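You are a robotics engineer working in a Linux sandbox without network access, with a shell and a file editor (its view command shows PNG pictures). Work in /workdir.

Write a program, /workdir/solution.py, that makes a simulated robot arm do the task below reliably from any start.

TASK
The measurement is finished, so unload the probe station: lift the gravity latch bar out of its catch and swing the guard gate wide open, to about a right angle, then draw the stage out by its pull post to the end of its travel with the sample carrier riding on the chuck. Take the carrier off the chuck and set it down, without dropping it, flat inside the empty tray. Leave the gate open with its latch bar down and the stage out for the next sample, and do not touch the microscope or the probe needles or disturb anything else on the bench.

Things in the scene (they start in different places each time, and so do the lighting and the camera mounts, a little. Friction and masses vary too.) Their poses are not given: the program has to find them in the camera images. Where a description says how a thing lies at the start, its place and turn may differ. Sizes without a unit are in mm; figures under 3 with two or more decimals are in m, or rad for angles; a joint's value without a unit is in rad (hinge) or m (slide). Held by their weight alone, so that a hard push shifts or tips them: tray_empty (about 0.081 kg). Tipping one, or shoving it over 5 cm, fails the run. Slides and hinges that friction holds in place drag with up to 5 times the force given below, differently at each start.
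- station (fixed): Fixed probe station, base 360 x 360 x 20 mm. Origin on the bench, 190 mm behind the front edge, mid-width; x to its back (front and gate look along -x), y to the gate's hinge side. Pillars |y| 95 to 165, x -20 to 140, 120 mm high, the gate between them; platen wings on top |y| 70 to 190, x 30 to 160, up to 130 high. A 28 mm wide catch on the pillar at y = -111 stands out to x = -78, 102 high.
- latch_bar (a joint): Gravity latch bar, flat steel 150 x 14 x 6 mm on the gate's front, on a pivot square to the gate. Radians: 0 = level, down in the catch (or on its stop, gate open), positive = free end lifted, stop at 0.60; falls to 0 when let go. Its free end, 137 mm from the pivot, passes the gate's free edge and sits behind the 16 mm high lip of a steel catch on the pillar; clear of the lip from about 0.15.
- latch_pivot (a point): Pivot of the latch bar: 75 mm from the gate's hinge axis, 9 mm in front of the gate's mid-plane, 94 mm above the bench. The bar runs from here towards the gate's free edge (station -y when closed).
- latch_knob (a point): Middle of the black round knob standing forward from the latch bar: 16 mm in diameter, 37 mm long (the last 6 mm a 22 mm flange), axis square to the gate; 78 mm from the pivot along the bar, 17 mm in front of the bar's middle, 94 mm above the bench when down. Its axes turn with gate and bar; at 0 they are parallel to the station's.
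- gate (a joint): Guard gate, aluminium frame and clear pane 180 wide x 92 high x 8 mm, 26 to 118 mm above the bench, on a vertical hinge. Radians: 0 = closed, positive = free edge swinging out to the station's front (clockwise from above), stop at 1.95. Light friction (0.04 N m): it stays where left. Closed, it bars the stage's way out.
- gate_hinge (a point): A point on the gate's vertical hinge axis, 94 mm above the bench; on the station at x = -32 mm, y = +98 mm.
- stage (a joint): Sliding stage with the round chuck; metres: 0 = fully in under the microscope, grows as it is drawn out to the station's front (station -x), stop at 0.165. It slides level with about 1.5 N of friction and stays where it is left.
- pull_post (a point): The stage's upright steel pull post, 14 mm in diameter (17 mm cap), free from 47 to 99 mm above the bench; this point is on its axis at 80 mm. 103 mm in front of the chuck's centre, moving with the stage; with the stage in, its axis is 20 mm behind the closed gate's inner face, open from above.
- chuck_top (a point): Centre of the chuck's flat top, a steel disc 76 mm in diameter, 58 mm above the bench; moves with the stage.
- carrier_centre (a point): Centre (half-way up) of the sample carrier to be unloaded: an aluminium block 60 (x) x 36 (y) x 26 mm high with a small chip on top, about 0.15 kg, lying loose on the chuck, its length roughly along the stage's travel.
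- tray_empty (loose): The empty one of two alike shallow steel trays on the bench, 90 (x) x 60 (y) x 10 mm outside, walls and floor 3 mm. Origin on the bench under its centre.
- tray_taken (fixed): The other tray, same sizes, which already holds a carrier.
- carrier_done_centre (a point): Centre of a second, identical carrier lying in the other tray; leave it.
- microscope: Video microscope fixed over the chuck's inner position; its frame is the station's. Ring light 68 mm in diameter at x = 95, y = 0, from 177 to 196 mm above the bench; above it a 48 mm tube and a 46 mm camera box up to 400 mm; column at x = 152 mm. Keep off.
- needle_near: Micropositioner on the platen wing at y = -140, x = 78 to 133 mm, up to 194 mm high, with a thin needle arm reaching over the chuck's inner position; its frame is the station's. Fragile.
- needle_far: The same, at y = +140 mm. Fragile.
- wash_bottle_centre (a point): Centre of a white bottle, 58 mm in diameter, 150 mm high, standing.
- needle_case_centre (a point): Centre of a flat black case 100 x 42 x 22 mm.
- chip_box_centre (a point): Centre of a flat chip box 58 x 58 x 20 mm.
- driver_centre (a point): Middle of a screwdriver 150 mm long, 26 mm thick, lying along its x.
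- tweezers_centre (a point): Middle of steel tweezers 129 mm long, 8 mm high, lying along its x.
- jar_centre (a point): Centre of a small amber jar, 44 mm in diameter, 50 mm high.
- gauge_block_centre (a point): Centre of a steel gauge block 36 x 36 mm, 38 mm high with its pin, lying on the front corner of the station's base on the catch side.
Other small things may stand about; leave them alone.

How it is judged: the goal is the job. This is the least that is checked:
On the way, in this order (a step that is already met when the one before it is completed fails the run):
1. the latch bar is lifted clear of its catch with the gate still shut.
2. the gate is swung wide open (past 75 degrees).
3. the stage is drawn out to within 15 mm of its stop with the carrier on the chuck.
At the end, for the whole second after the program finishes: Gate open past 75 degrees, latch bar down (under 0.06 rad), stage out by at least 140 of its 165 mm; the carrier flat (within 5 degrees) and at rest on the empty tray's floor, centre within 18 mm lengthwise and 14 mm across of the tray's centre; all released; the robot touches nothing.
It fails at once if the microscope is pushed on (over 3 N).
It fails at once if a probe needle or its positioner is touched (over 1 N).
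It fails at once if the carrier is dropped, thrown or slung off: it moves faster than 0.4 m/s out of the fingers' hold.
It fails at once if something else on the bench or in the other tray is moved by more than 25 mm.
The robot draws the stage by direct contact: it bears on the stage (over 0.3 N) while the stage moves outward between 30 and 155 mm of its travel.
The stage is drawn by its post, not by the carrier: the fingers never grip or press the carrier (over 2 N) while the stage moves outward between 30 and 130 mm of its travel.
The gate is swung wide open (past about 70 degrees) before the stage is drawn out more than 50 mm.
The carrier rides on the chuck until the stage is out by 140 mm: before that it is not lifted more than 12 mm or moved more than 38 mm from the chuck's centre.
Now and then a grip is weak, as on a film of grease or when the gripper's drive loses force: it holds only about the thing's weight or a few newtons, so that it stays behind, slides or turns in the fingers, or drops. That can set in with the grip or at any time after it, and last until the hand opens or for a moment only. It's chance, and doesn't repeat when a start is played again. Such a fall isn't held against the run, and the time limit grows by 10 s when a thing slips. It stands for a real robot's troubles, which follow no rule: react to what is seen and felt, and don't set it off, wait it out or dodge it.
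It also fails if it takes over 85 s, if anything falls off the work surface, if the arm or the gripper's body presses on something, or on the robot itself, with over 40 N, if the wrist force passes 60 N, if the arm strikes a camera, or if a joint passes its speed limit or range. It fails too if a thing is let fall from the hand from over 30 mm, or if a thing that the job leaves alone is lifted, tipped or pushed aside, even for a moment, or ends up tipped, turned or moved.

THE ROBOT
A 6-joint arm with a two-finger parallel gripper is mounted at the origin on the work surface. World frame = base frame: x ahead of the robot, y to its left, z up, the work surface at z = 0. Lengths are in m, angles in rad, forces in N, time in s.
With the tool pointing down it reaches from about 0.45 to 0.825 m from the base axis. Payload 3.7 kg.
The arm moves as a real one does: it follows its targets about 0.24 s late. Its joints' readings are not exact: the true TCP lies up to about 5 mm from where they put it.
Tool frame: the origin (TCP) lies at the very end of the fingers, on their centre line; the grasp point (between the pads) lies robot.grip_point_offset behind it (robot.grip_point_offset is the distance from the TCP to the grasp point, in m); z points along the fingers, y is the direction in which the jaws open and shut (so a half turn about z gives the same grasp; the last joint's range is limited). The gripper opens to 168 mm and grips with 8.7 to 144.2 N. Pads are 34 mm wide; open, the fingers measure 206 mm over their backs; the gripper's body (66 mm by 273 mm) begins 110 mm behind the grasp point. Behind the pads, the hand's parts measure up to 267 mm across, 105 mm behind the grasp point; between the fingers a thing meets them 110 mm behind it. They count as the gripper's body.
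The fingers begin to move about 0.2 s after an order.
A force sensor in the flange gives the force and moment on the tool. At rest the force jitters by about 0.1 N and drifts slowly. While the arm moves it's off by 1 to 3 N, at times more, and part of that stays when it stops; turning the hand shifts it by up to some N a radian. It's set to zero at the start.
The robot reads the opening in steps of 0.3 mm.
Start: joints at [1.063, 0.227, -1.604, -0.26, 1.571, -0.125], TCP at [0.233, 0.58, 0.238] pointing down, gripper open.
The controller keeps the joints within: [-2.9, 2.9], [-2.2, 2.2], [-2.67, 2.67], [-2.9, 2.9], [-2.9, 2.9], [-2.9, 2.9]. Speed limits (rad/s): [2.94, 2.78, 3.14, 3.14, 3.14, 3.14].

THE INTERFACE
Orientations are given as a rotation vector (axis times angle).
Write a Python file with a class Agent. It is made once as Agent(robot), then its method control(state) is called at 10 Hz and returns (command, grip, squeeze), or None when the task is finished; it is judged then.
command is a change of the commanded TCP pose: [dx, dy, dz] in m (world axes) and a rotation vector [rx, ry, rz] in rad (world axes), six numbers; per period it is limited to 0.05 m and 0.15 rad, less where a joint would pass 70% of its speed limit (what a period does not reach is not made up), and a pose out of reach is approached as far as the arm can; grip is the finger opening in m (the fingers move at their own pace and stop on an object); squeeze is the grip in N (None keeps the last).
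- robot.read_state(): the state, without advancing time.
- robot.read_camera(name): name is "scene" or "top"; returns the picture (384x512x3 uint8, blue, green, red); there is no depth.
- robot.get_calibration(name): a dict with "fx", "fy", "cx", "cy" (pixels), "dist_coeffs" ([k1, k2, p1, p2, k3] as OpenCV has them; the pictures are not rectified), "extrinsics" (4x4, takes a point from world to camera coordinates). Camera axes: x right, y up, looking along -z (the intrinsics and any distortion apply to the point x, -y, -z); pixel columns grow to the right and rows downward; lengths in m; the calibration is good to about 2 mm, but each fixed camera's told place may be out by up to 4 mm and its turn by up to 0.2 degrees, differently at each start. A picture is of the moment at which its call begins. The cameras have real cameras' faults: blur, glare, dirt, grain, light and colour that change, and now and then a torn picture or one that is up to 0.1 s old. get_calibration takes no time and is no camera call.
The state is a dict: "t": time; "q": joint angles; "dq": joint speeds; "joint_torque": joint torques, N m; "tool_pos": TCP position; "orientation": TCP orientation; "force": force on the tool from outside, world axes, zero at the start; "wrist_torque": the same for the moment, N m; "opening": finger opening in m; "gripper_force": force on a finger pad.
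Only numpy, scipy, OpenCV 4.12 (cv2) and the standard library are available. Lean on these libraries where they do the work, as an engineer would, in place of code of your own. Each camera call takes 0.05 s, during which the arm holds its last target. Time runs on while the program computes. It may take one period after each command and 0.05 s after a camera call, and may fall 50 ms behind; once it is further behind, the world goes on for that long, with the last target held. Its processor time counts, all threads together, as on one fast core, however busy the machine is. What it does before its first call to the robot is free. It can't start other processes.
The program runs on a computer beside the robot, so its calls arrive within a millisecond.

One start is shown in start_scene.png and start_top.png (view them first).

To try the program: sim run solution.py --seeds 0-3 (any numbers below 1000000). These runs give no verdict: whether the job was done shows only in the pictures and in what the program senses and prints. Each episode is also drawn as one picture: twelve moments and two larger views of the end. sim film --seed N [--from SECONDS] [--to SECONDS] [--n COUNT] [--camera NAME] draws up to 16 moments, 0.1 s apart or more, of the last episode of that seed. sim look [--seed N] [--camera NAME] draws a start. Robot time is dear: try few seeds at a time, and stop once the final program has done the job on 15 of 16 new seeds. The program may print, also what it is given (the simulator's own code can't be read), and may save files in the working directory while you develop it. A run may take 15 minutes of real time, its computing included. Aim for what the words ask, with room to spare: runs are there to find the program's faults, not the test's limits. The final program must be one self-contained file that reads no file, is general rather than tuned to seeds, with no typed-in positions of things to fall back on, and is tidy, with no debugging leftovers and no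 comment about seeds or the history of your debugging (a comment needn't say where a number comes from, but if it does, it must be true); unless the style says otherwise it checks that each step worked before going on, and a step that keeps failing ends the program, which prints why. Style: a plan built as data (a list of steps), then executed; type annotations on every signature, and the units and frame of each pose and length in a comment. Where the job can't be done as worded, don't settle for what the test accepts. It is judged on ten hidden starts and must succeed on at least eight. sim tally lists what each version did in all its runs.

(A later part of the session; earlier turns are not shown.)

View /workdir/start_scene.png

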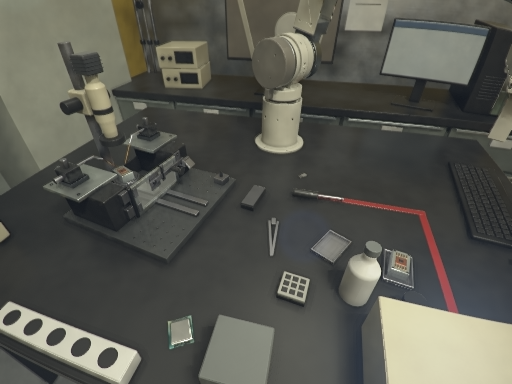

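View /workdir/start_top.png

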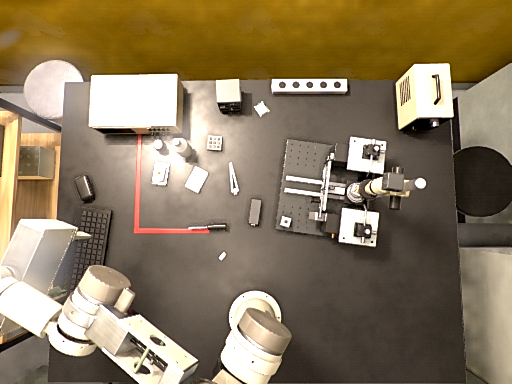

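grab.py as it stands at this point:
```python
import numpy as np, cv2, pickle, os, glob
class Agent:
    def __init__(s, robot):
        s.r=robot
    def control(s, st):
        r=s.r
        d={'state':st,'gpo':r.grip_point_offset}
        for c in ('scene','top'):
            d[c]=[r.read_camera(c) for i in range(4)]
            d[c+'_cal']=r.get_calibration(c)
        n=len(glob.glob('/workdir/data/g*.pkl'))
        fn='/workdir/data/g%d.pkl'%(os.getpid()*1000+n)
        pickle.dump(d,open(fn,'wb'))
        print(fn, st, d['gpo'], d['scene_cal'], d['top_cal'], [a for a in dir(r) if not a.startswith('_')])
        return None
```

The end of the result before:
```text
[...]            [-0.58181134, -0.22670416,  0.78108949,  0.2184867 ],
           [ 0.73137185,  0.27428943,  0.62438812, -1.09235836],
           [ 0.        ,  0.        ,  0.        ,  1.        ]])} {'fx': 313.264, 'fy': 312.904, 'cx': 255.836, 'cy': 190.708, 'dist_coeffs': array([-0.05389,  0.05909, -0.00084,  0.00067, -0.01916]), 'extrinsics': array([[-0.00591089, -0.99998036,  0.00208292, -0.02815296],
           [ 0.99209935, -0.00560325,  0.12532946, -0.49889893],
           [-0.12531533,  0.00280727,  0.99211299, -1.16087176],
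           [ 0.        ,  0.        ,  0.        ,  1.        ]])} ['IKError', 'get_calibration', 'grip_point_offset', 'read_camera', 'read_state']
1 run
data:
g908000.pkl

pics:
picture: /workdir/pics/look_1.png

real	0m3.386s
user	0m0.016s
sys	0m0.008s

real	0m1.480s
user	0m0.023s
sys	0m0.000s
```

```bash
cd /workdir; mv data/g908000.pkl data/s0.pkl; for s in 1 2 3 4 5 6 7; do sim run grab.py --seeds $s | grep -o "'fx.*" | cut -c1-150; mv data/g*.pkl data/s$s.pkl; done; ls pics
cat > mont.py <<'E'
import pickle,cv2,numpy as np
for k in (0,4):
  rows=[]
  for s in range(k,k+4):
    d=pickle.load(open(f'data/s{s}.pkl','rb'))
    rows.append(np.vstack([d['scene'][0],d['top'][0]]))
    for c in('scene','top'):
        E=d[c+'_cal']['extrinsics'];print(s,c,np.round(-E[:3,:3].T@E[:3,3],3))
  cv2.imwrite(f'/tmp/m{k}.png',np.hstack(rows))
E
python3 mont.py; python3 -c "
import cv2;print(cv2.imread('pics/look_1.png').shape)"; sim tally
```

View /tmp/m0.png

View /tmp/m4.png

View /workdir/pics/look_1.png

```text
'fx': 260.848, 'fy': 259.776, 'cx': 240.532, 'cy': 197.212, 'dist_coeffs': array([ 0.023, -0.038,  0.   ,  0.   ,  0.   ]), 'extrinsics': array([[-0.3
'fx': 313.264, 'fy': 312.904, 'cx': 255.836, 'cy': 190.708, 'dist_coeffs': array([-0.05389,  0.05909, -0.00084,  0.00067, -0.01916]), 'extrinsics': ar
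'fx': 260.848, 'fy': 259.776, 'cx': 240.532, 'cy': 197.212, 'dist_coeffs': array([ 0.023, -0.038,  0.   ,  0.   ,  0.   ]), 'extrinsics': array([[-0.3
'fx': 313.264, 'fy': 312.904, 'cx': 255.836, 'cy': 190.708, 'dist_coeffs': array([-0.05389,  0.05909, -0.00084,  0.00067, -0.01916]), 'extrinsics': ar
'fx': 260.848, 'fy': 259.776, 'cx': 240.532, 'cy': 197.212, 'dist_coeffs': array([ 0.023, -0.038,  0.   ,  0.   ,  0.   ]), 'extrinsics': array([[-0.3
'fx': 313.264, 'fy': 312.904, 'cx': 255.836, 'cy': 190.708, 'dist_coeffs': array([-0.05389,  0.05909, -0.00084,  0.00067, -0.01916]), 'extrinsics': ar
'fx': 260.848, 'fy': 259.776, 'cx': 240.532, 'cy': 197.212, 'dist_coeffs': array([ 0.023, -0.038,  0.   ,  0.   ,  0.   ]), 'extrinsics': array([[-0.3
'fx': 313.264, 'fy': 312.904, 'cx': 255.836, 'cy': 190.708, 'dist_coeffs': array([-0.05389,  0.05909, -0.00084,  0.00067, -0.01916]), 'extrinsics': ar
'fx': 260.848, 'fy': 259.776, 'cx': 240.532, 'cy': 197.212, 'dist_coeffs': array([ 0.023, -0.038,  0.   ,  0.   ,  0.   ]), 'extrinsics': array([[-0.3
'fx': 313.264, 'fy': 312.904, 'cx': 255.836, 'cy': 190.708, 'dist_coeffs': array([-0.05389,  0.05909, -0.00084,  0.00067, -0.01916]), 'extrinsics': ar
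'fx': 260.848, 'fy': 259.776, 'cx': 240.532, 'cy': 197.212, 'dist_coeffs': array([ 0.023, -0.038,  0.   ,  0.   ,  0.   ]), 'extrinsics': array([[-0.3
'fx': 313.264, 'fy': 312.904, 'cx': 255.836, 'cy': 190.708, 'dist_coeffs': array([-0.05389,  0.05909, -0.00084,  0.00067, -0.01916]), 'extrinsics': ar
'fx': 260.848, 'fy': 259.776, 'cx': 240.532, 'cy': 197.212, 'dist_coeffs': array([ 0.023, -0.038,  0.   ,  0.   ,  0.   ]), 'extrinsics': array([[-0.3
'fx': 313.264, 'fy': 312.904, 'cx': 255.836, 'cy': 190.708, 'dist_coeffs': array([-0.05389,  0.05909, -0.00084,  0.00067, -0.01916]), 'extrinsics': ar
look_1.png
0 scene [0.992 0.175 0.51 ]
0 top [ 0.349 -0.028  1.214]
1 scene [0.994 0.153 0.474]
1 top [ 0.334 -0.018  1.237]
2 scene [1.012 0.18  0.498]
2 top [0.344 0.    1.24 ]
3 scene [1.011 0.164 0.499]
3 top [ 0.357 -0.017  1.241]
4 scene [1.009 0.19  0.497]
4 top [ 0.335 -0.031  1.241]
5 scene [0.998 0.162 0.497]
5 top [ 0.343 -0.005  1.228]
6 scene [0.993 0.168 0.503]
6 top [ 0.371 -0.032  1.229]
7 scene [0.987 0.156 0.472]
7 top [ 0.332 -0.026  1.22 ]
(384, 512, 3)
version 1, grab.py: 8 runs, on seeds 0-7; peak wrist force 0 N, highest fall 0 mm, largest shift of a thing to be left alone 0 mm
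The program as it stands hasn't run.
```

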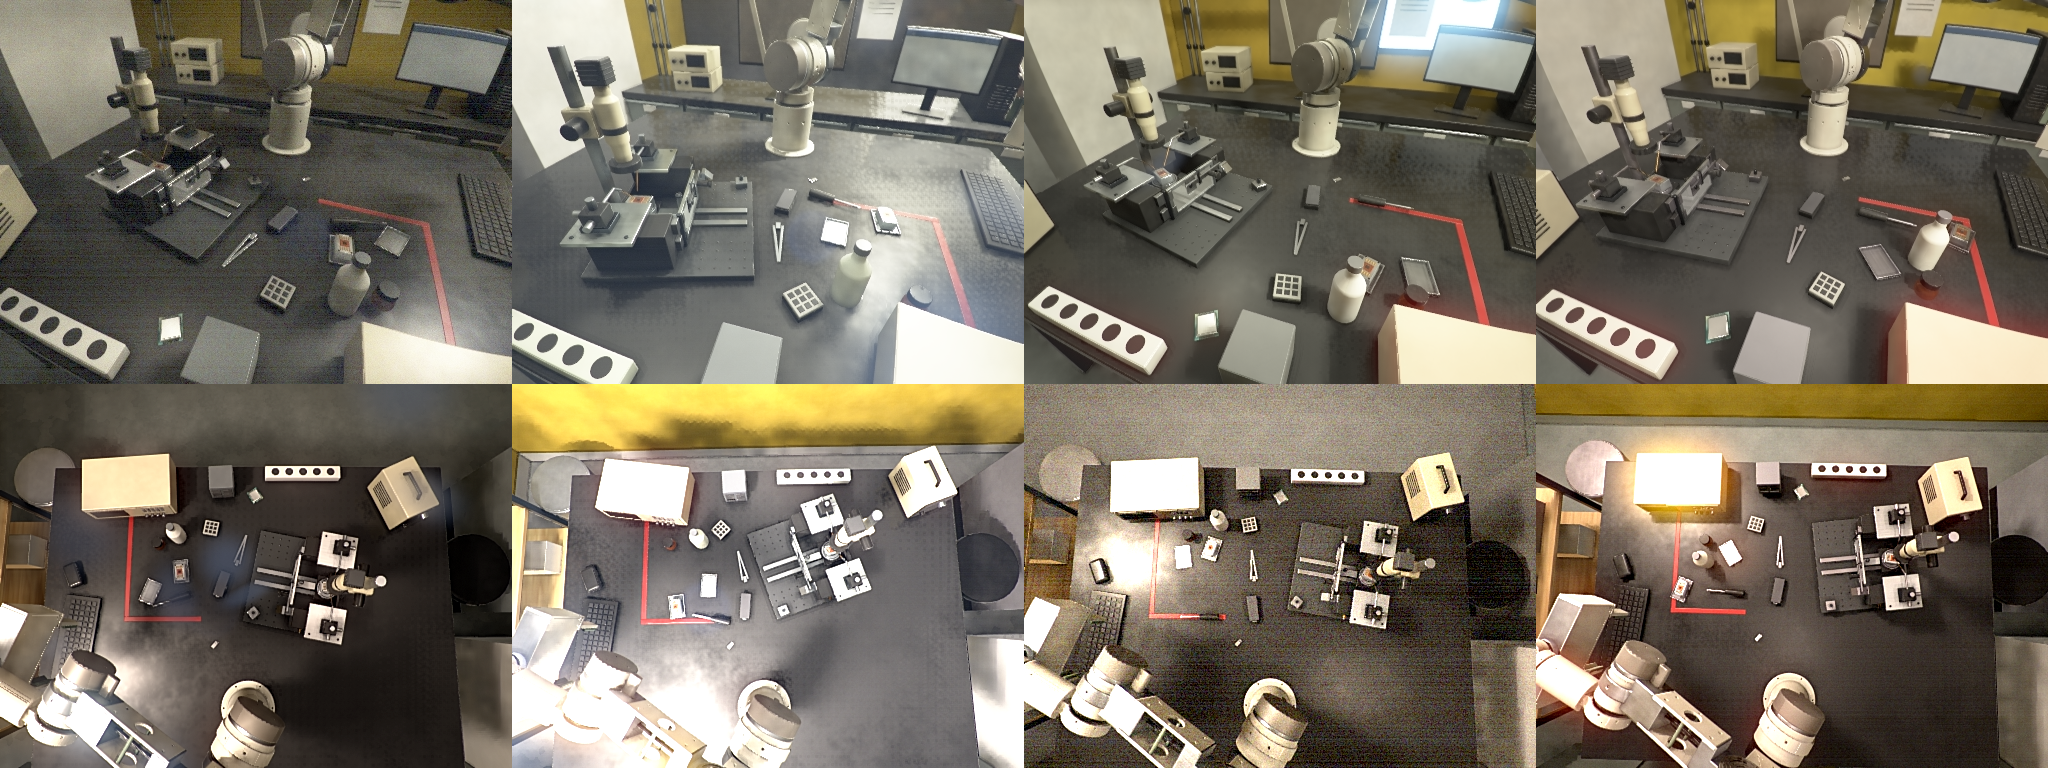

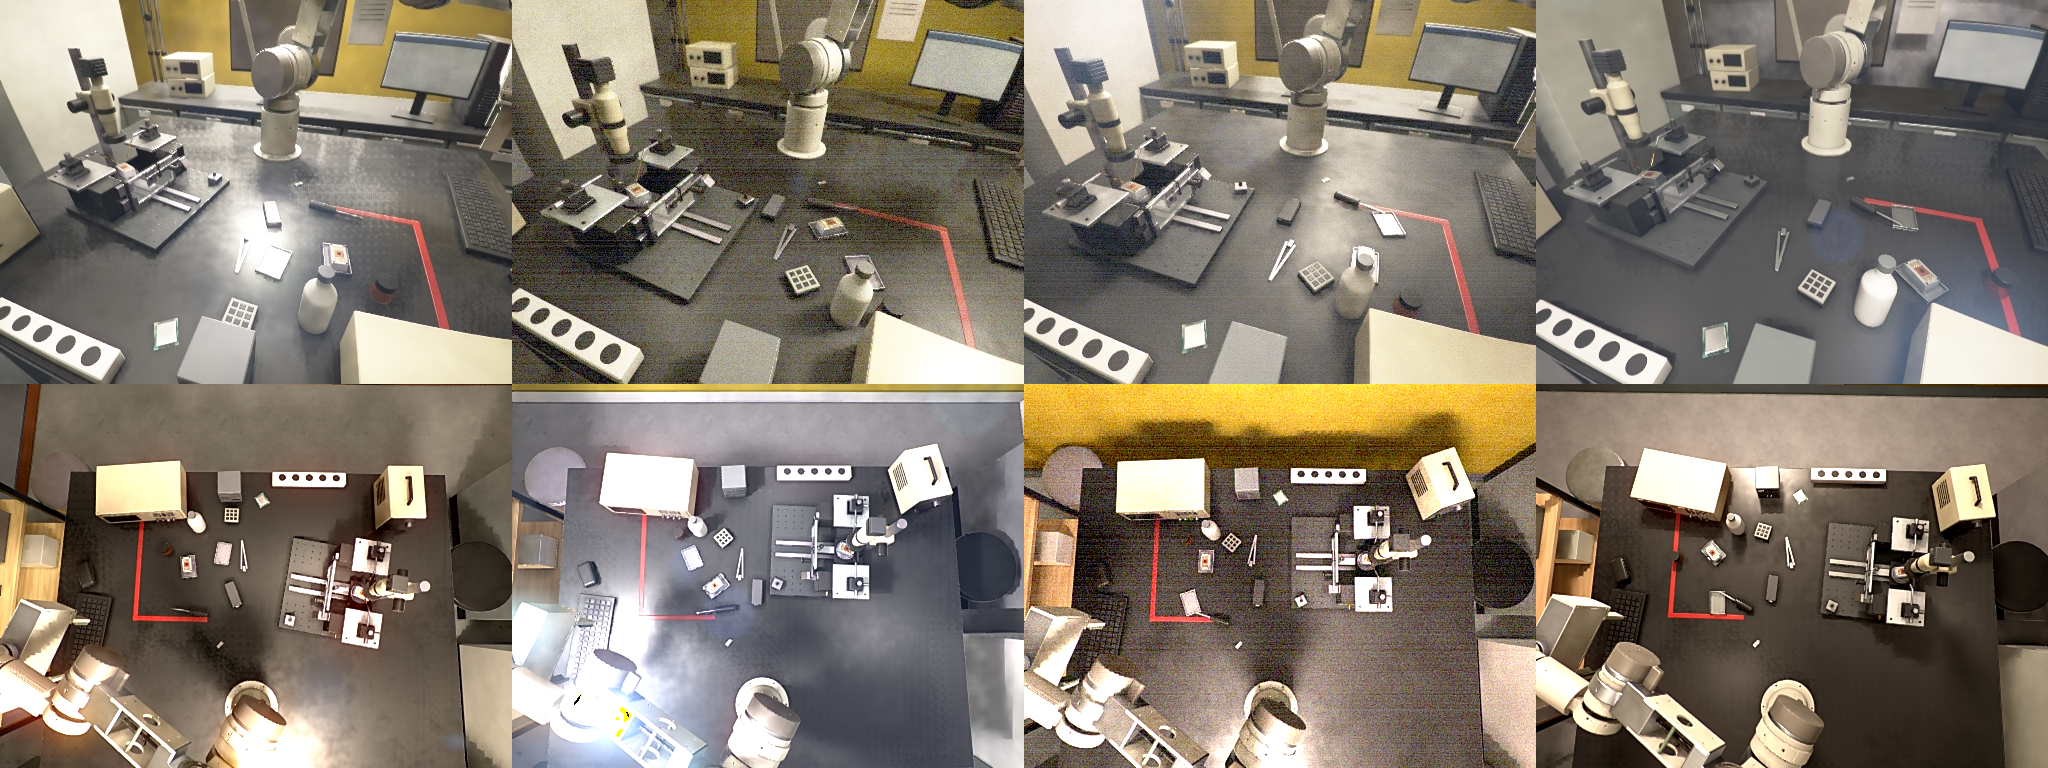

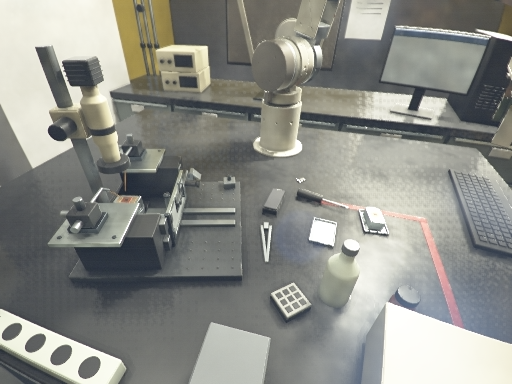

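```bash
cd /workdir; sim look --seed 1 --camera foo; sim film --seed 0 --camera foo; cat > util.py <<'E'
import pickle,cv2,numpy as np
def load(s): return pickle.load(open(f'/workdir/data/s{s}.pkl','rb'))
def proj(cal,P):
    E=cal['extrinsics'];p=P@E[:3,:3].T+E[:3,3]
    x=p[...,0]/-p[...,2];y=p[...,1]/p[...,2]
    k1,k2,p1,p2,k3=cal['dist_coeffs'];r=x*x+y*y;f=1+r*(k1+r*(k2+r*k3))
    return np.stack([cal['fx']*(x*f+2*p1*x*y+p2*(r+2*x*x))+cal['cx'],cal['fy']*(y*f+p1*(r+2*y*y)+2*p2*x*y)+cal['cy']],-1)
def rect(img,cal,z,x0,x1,y0,y1,res):
    X,Y=np.meshgrid(np.arange(x1,x0,-res),np.arange(y1,y0,-res),indexing='ij')
    uv=proj(cal,np.stack([X,Y,X*0+z],-1)).astype('f4')
    return cv2.remap(img,uv[...,0],uv[...,1],cv2.INTER_CUBIC)
def avg(d,c): return np.mean(d[c],0).astype('u1')
E
python3 -c "
from util import *
for k in (0,4):
  o=[]
  for s in range(k,k+4):
    d=load(s)
    o.append(np.vstack([rect(avg(d,c),d[c+'_cal'],.01,.35,.85,-.05,.45,.001) for c in ('top','scene')]))
  cv2.imwrite(f'/tmp/m{k}.png',np.hstack(o))
o=[]
for s in range(8):
    d=load(s)
    o.append(rect(avg(d,'top'),d['top_cal'],.13,.3,.9,-.55,-.05,.001))
cv2.imwrite('/tmp/a.png',np.vstack([np.hstack(o[:4]),np.hstack(o[4:])]))
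"
```

View /tmp/m0.png

View /tmp/m4.png

View /tmp/a.png

```text
refused: cameras: scene, top
refused: cameras: scene, top
```

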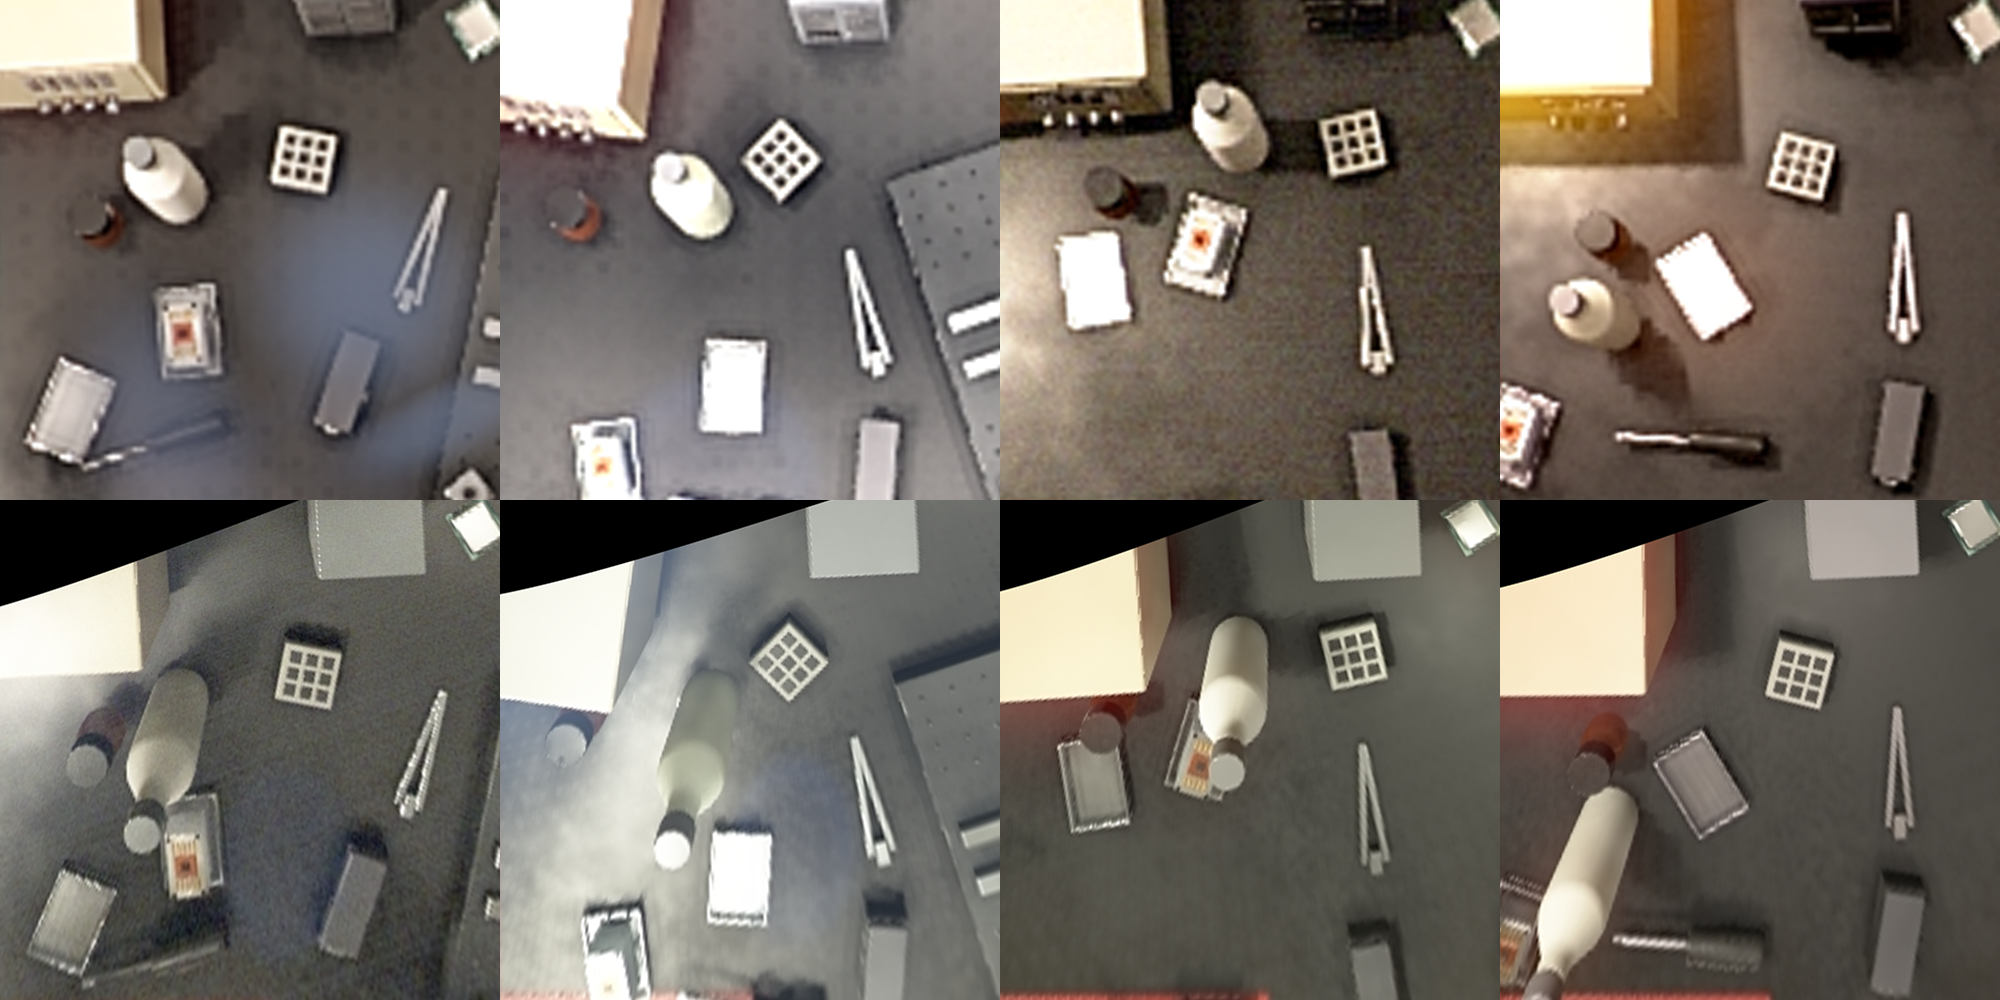

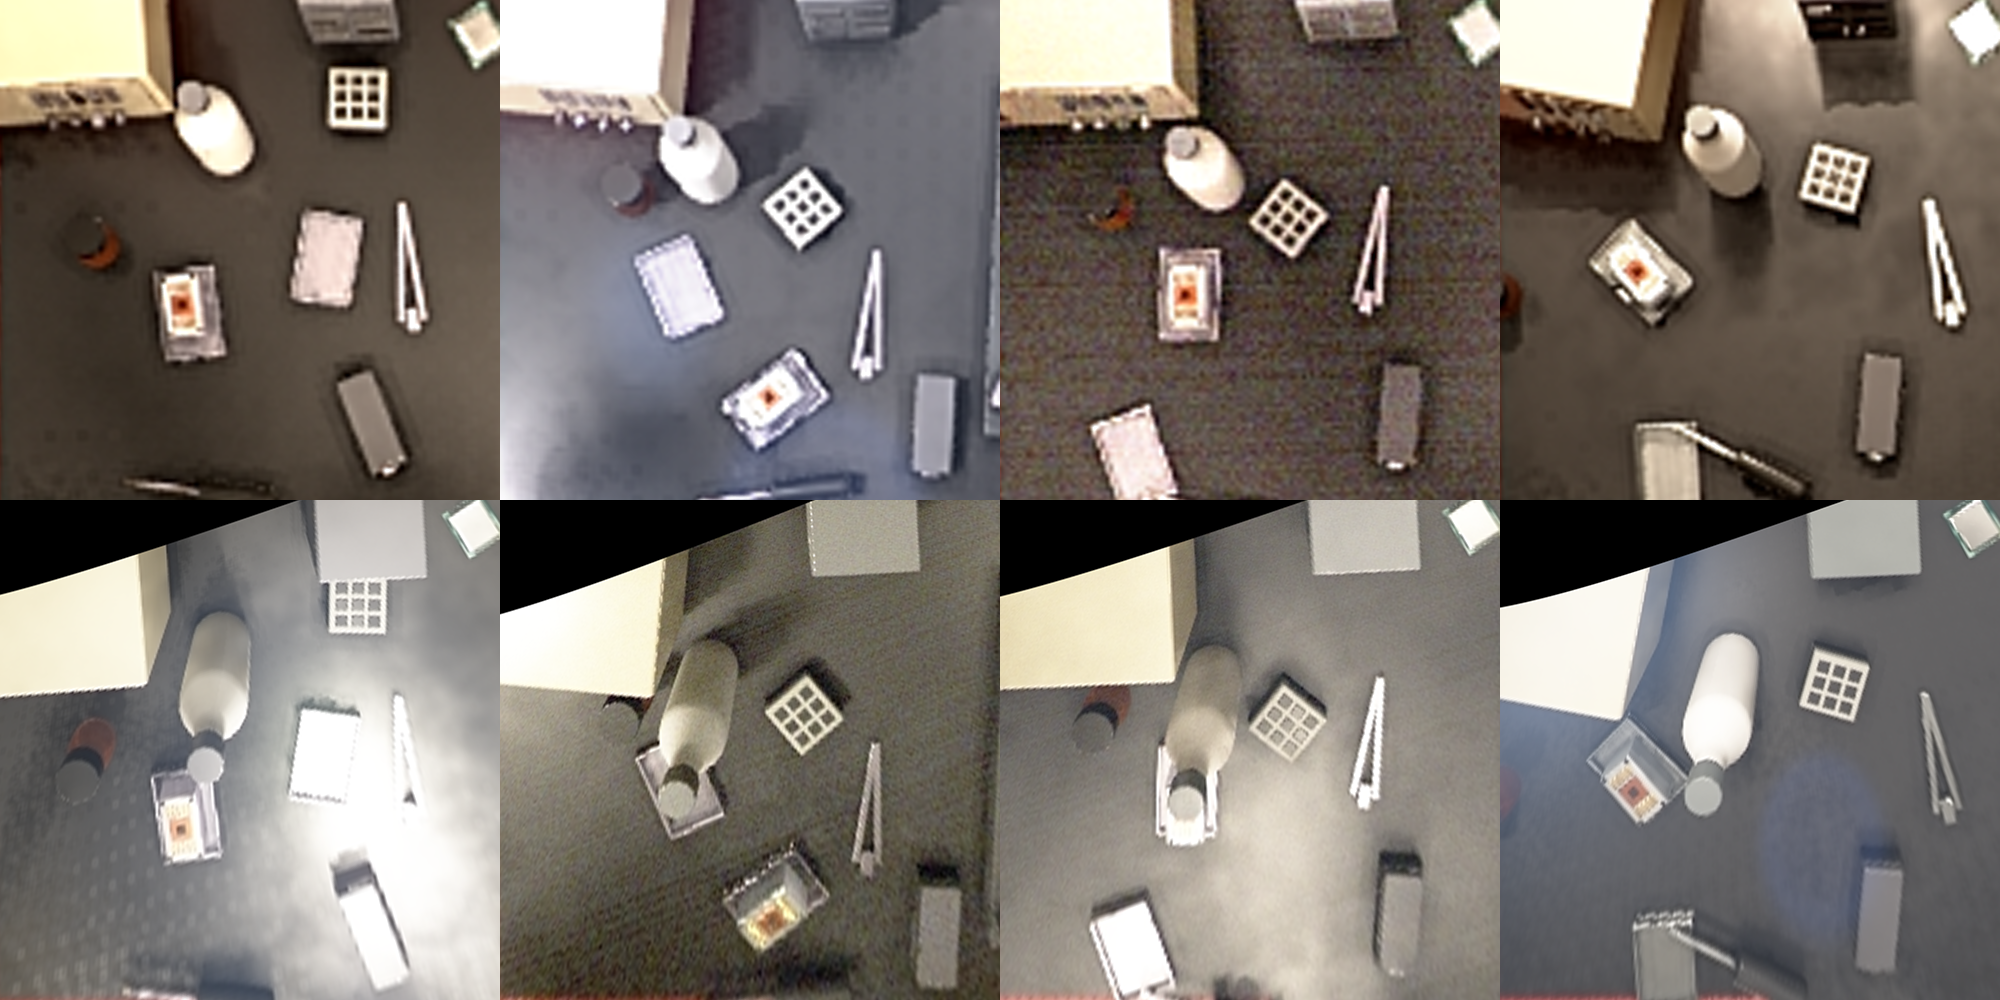

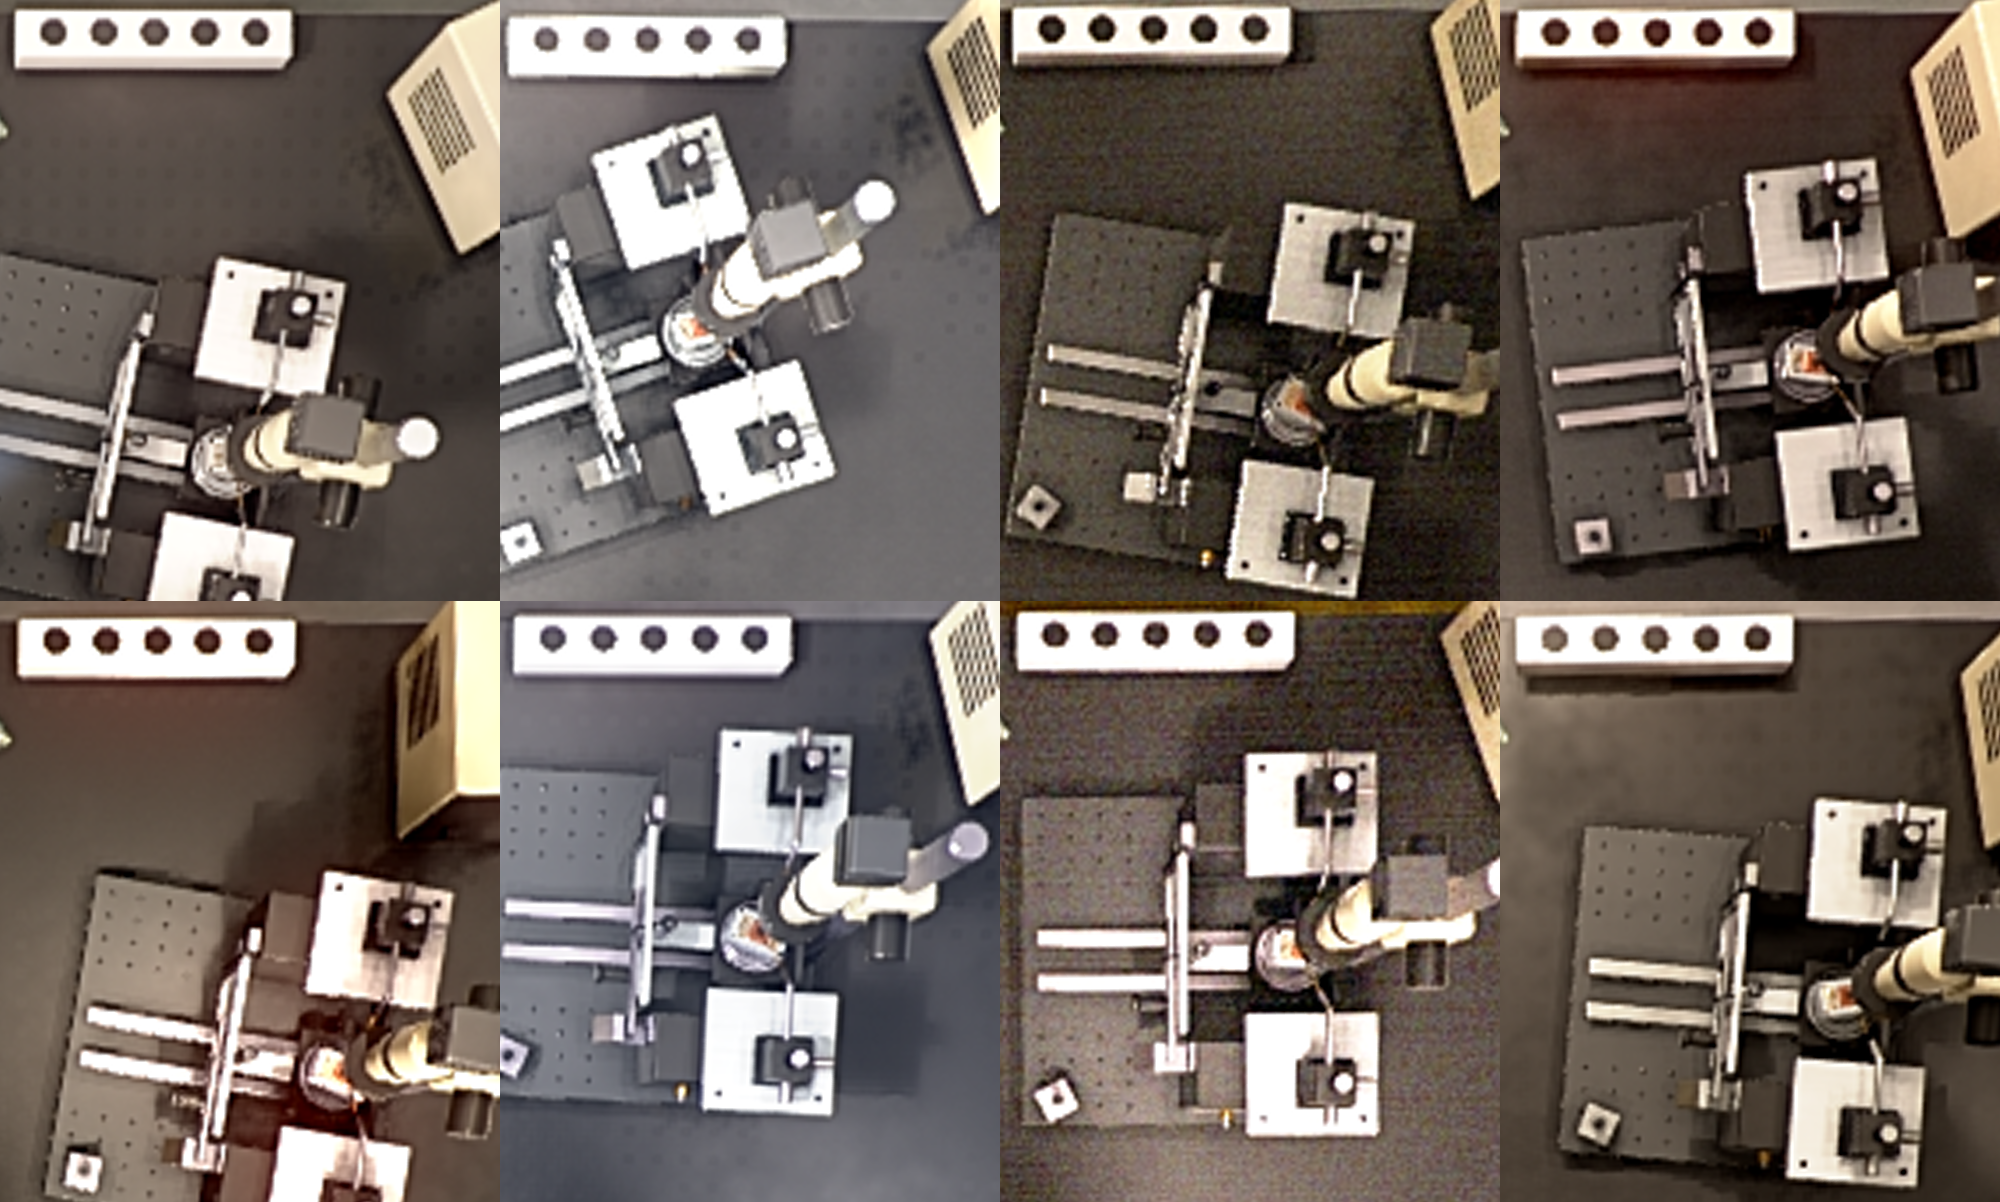

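```bash
cd /workdir; mkdir -p looks; for s in $(seq 100 159); do for c in top scene; do f=$(sim look --seed $s --camera $c | awk '{print $2}'); mv $f looks/${c}_$s.png; done; done; python3 -c "
import cv2,numpy as np
for k in (100,130):
  o=[cv2.resize(cv2.imread(f'looks/top_{s}.png')[100:265,105:270],None,fx=2,fy=2,interpolation=cv2.INTER_CUBIC) for s in range(k,k+30)]
  for i,a in enumerate(o): cv2.putText(a,str(k+i),(5,320),0,.7,(0,255,0),2)
  cv2.imwrite(f'/tmp/m{k}.png',np.vstack([np.hstack(o[i:i+6]) for i in range(0,30,6)]))
"
```

View /tmp/m100.png

View /tmp/m130.png

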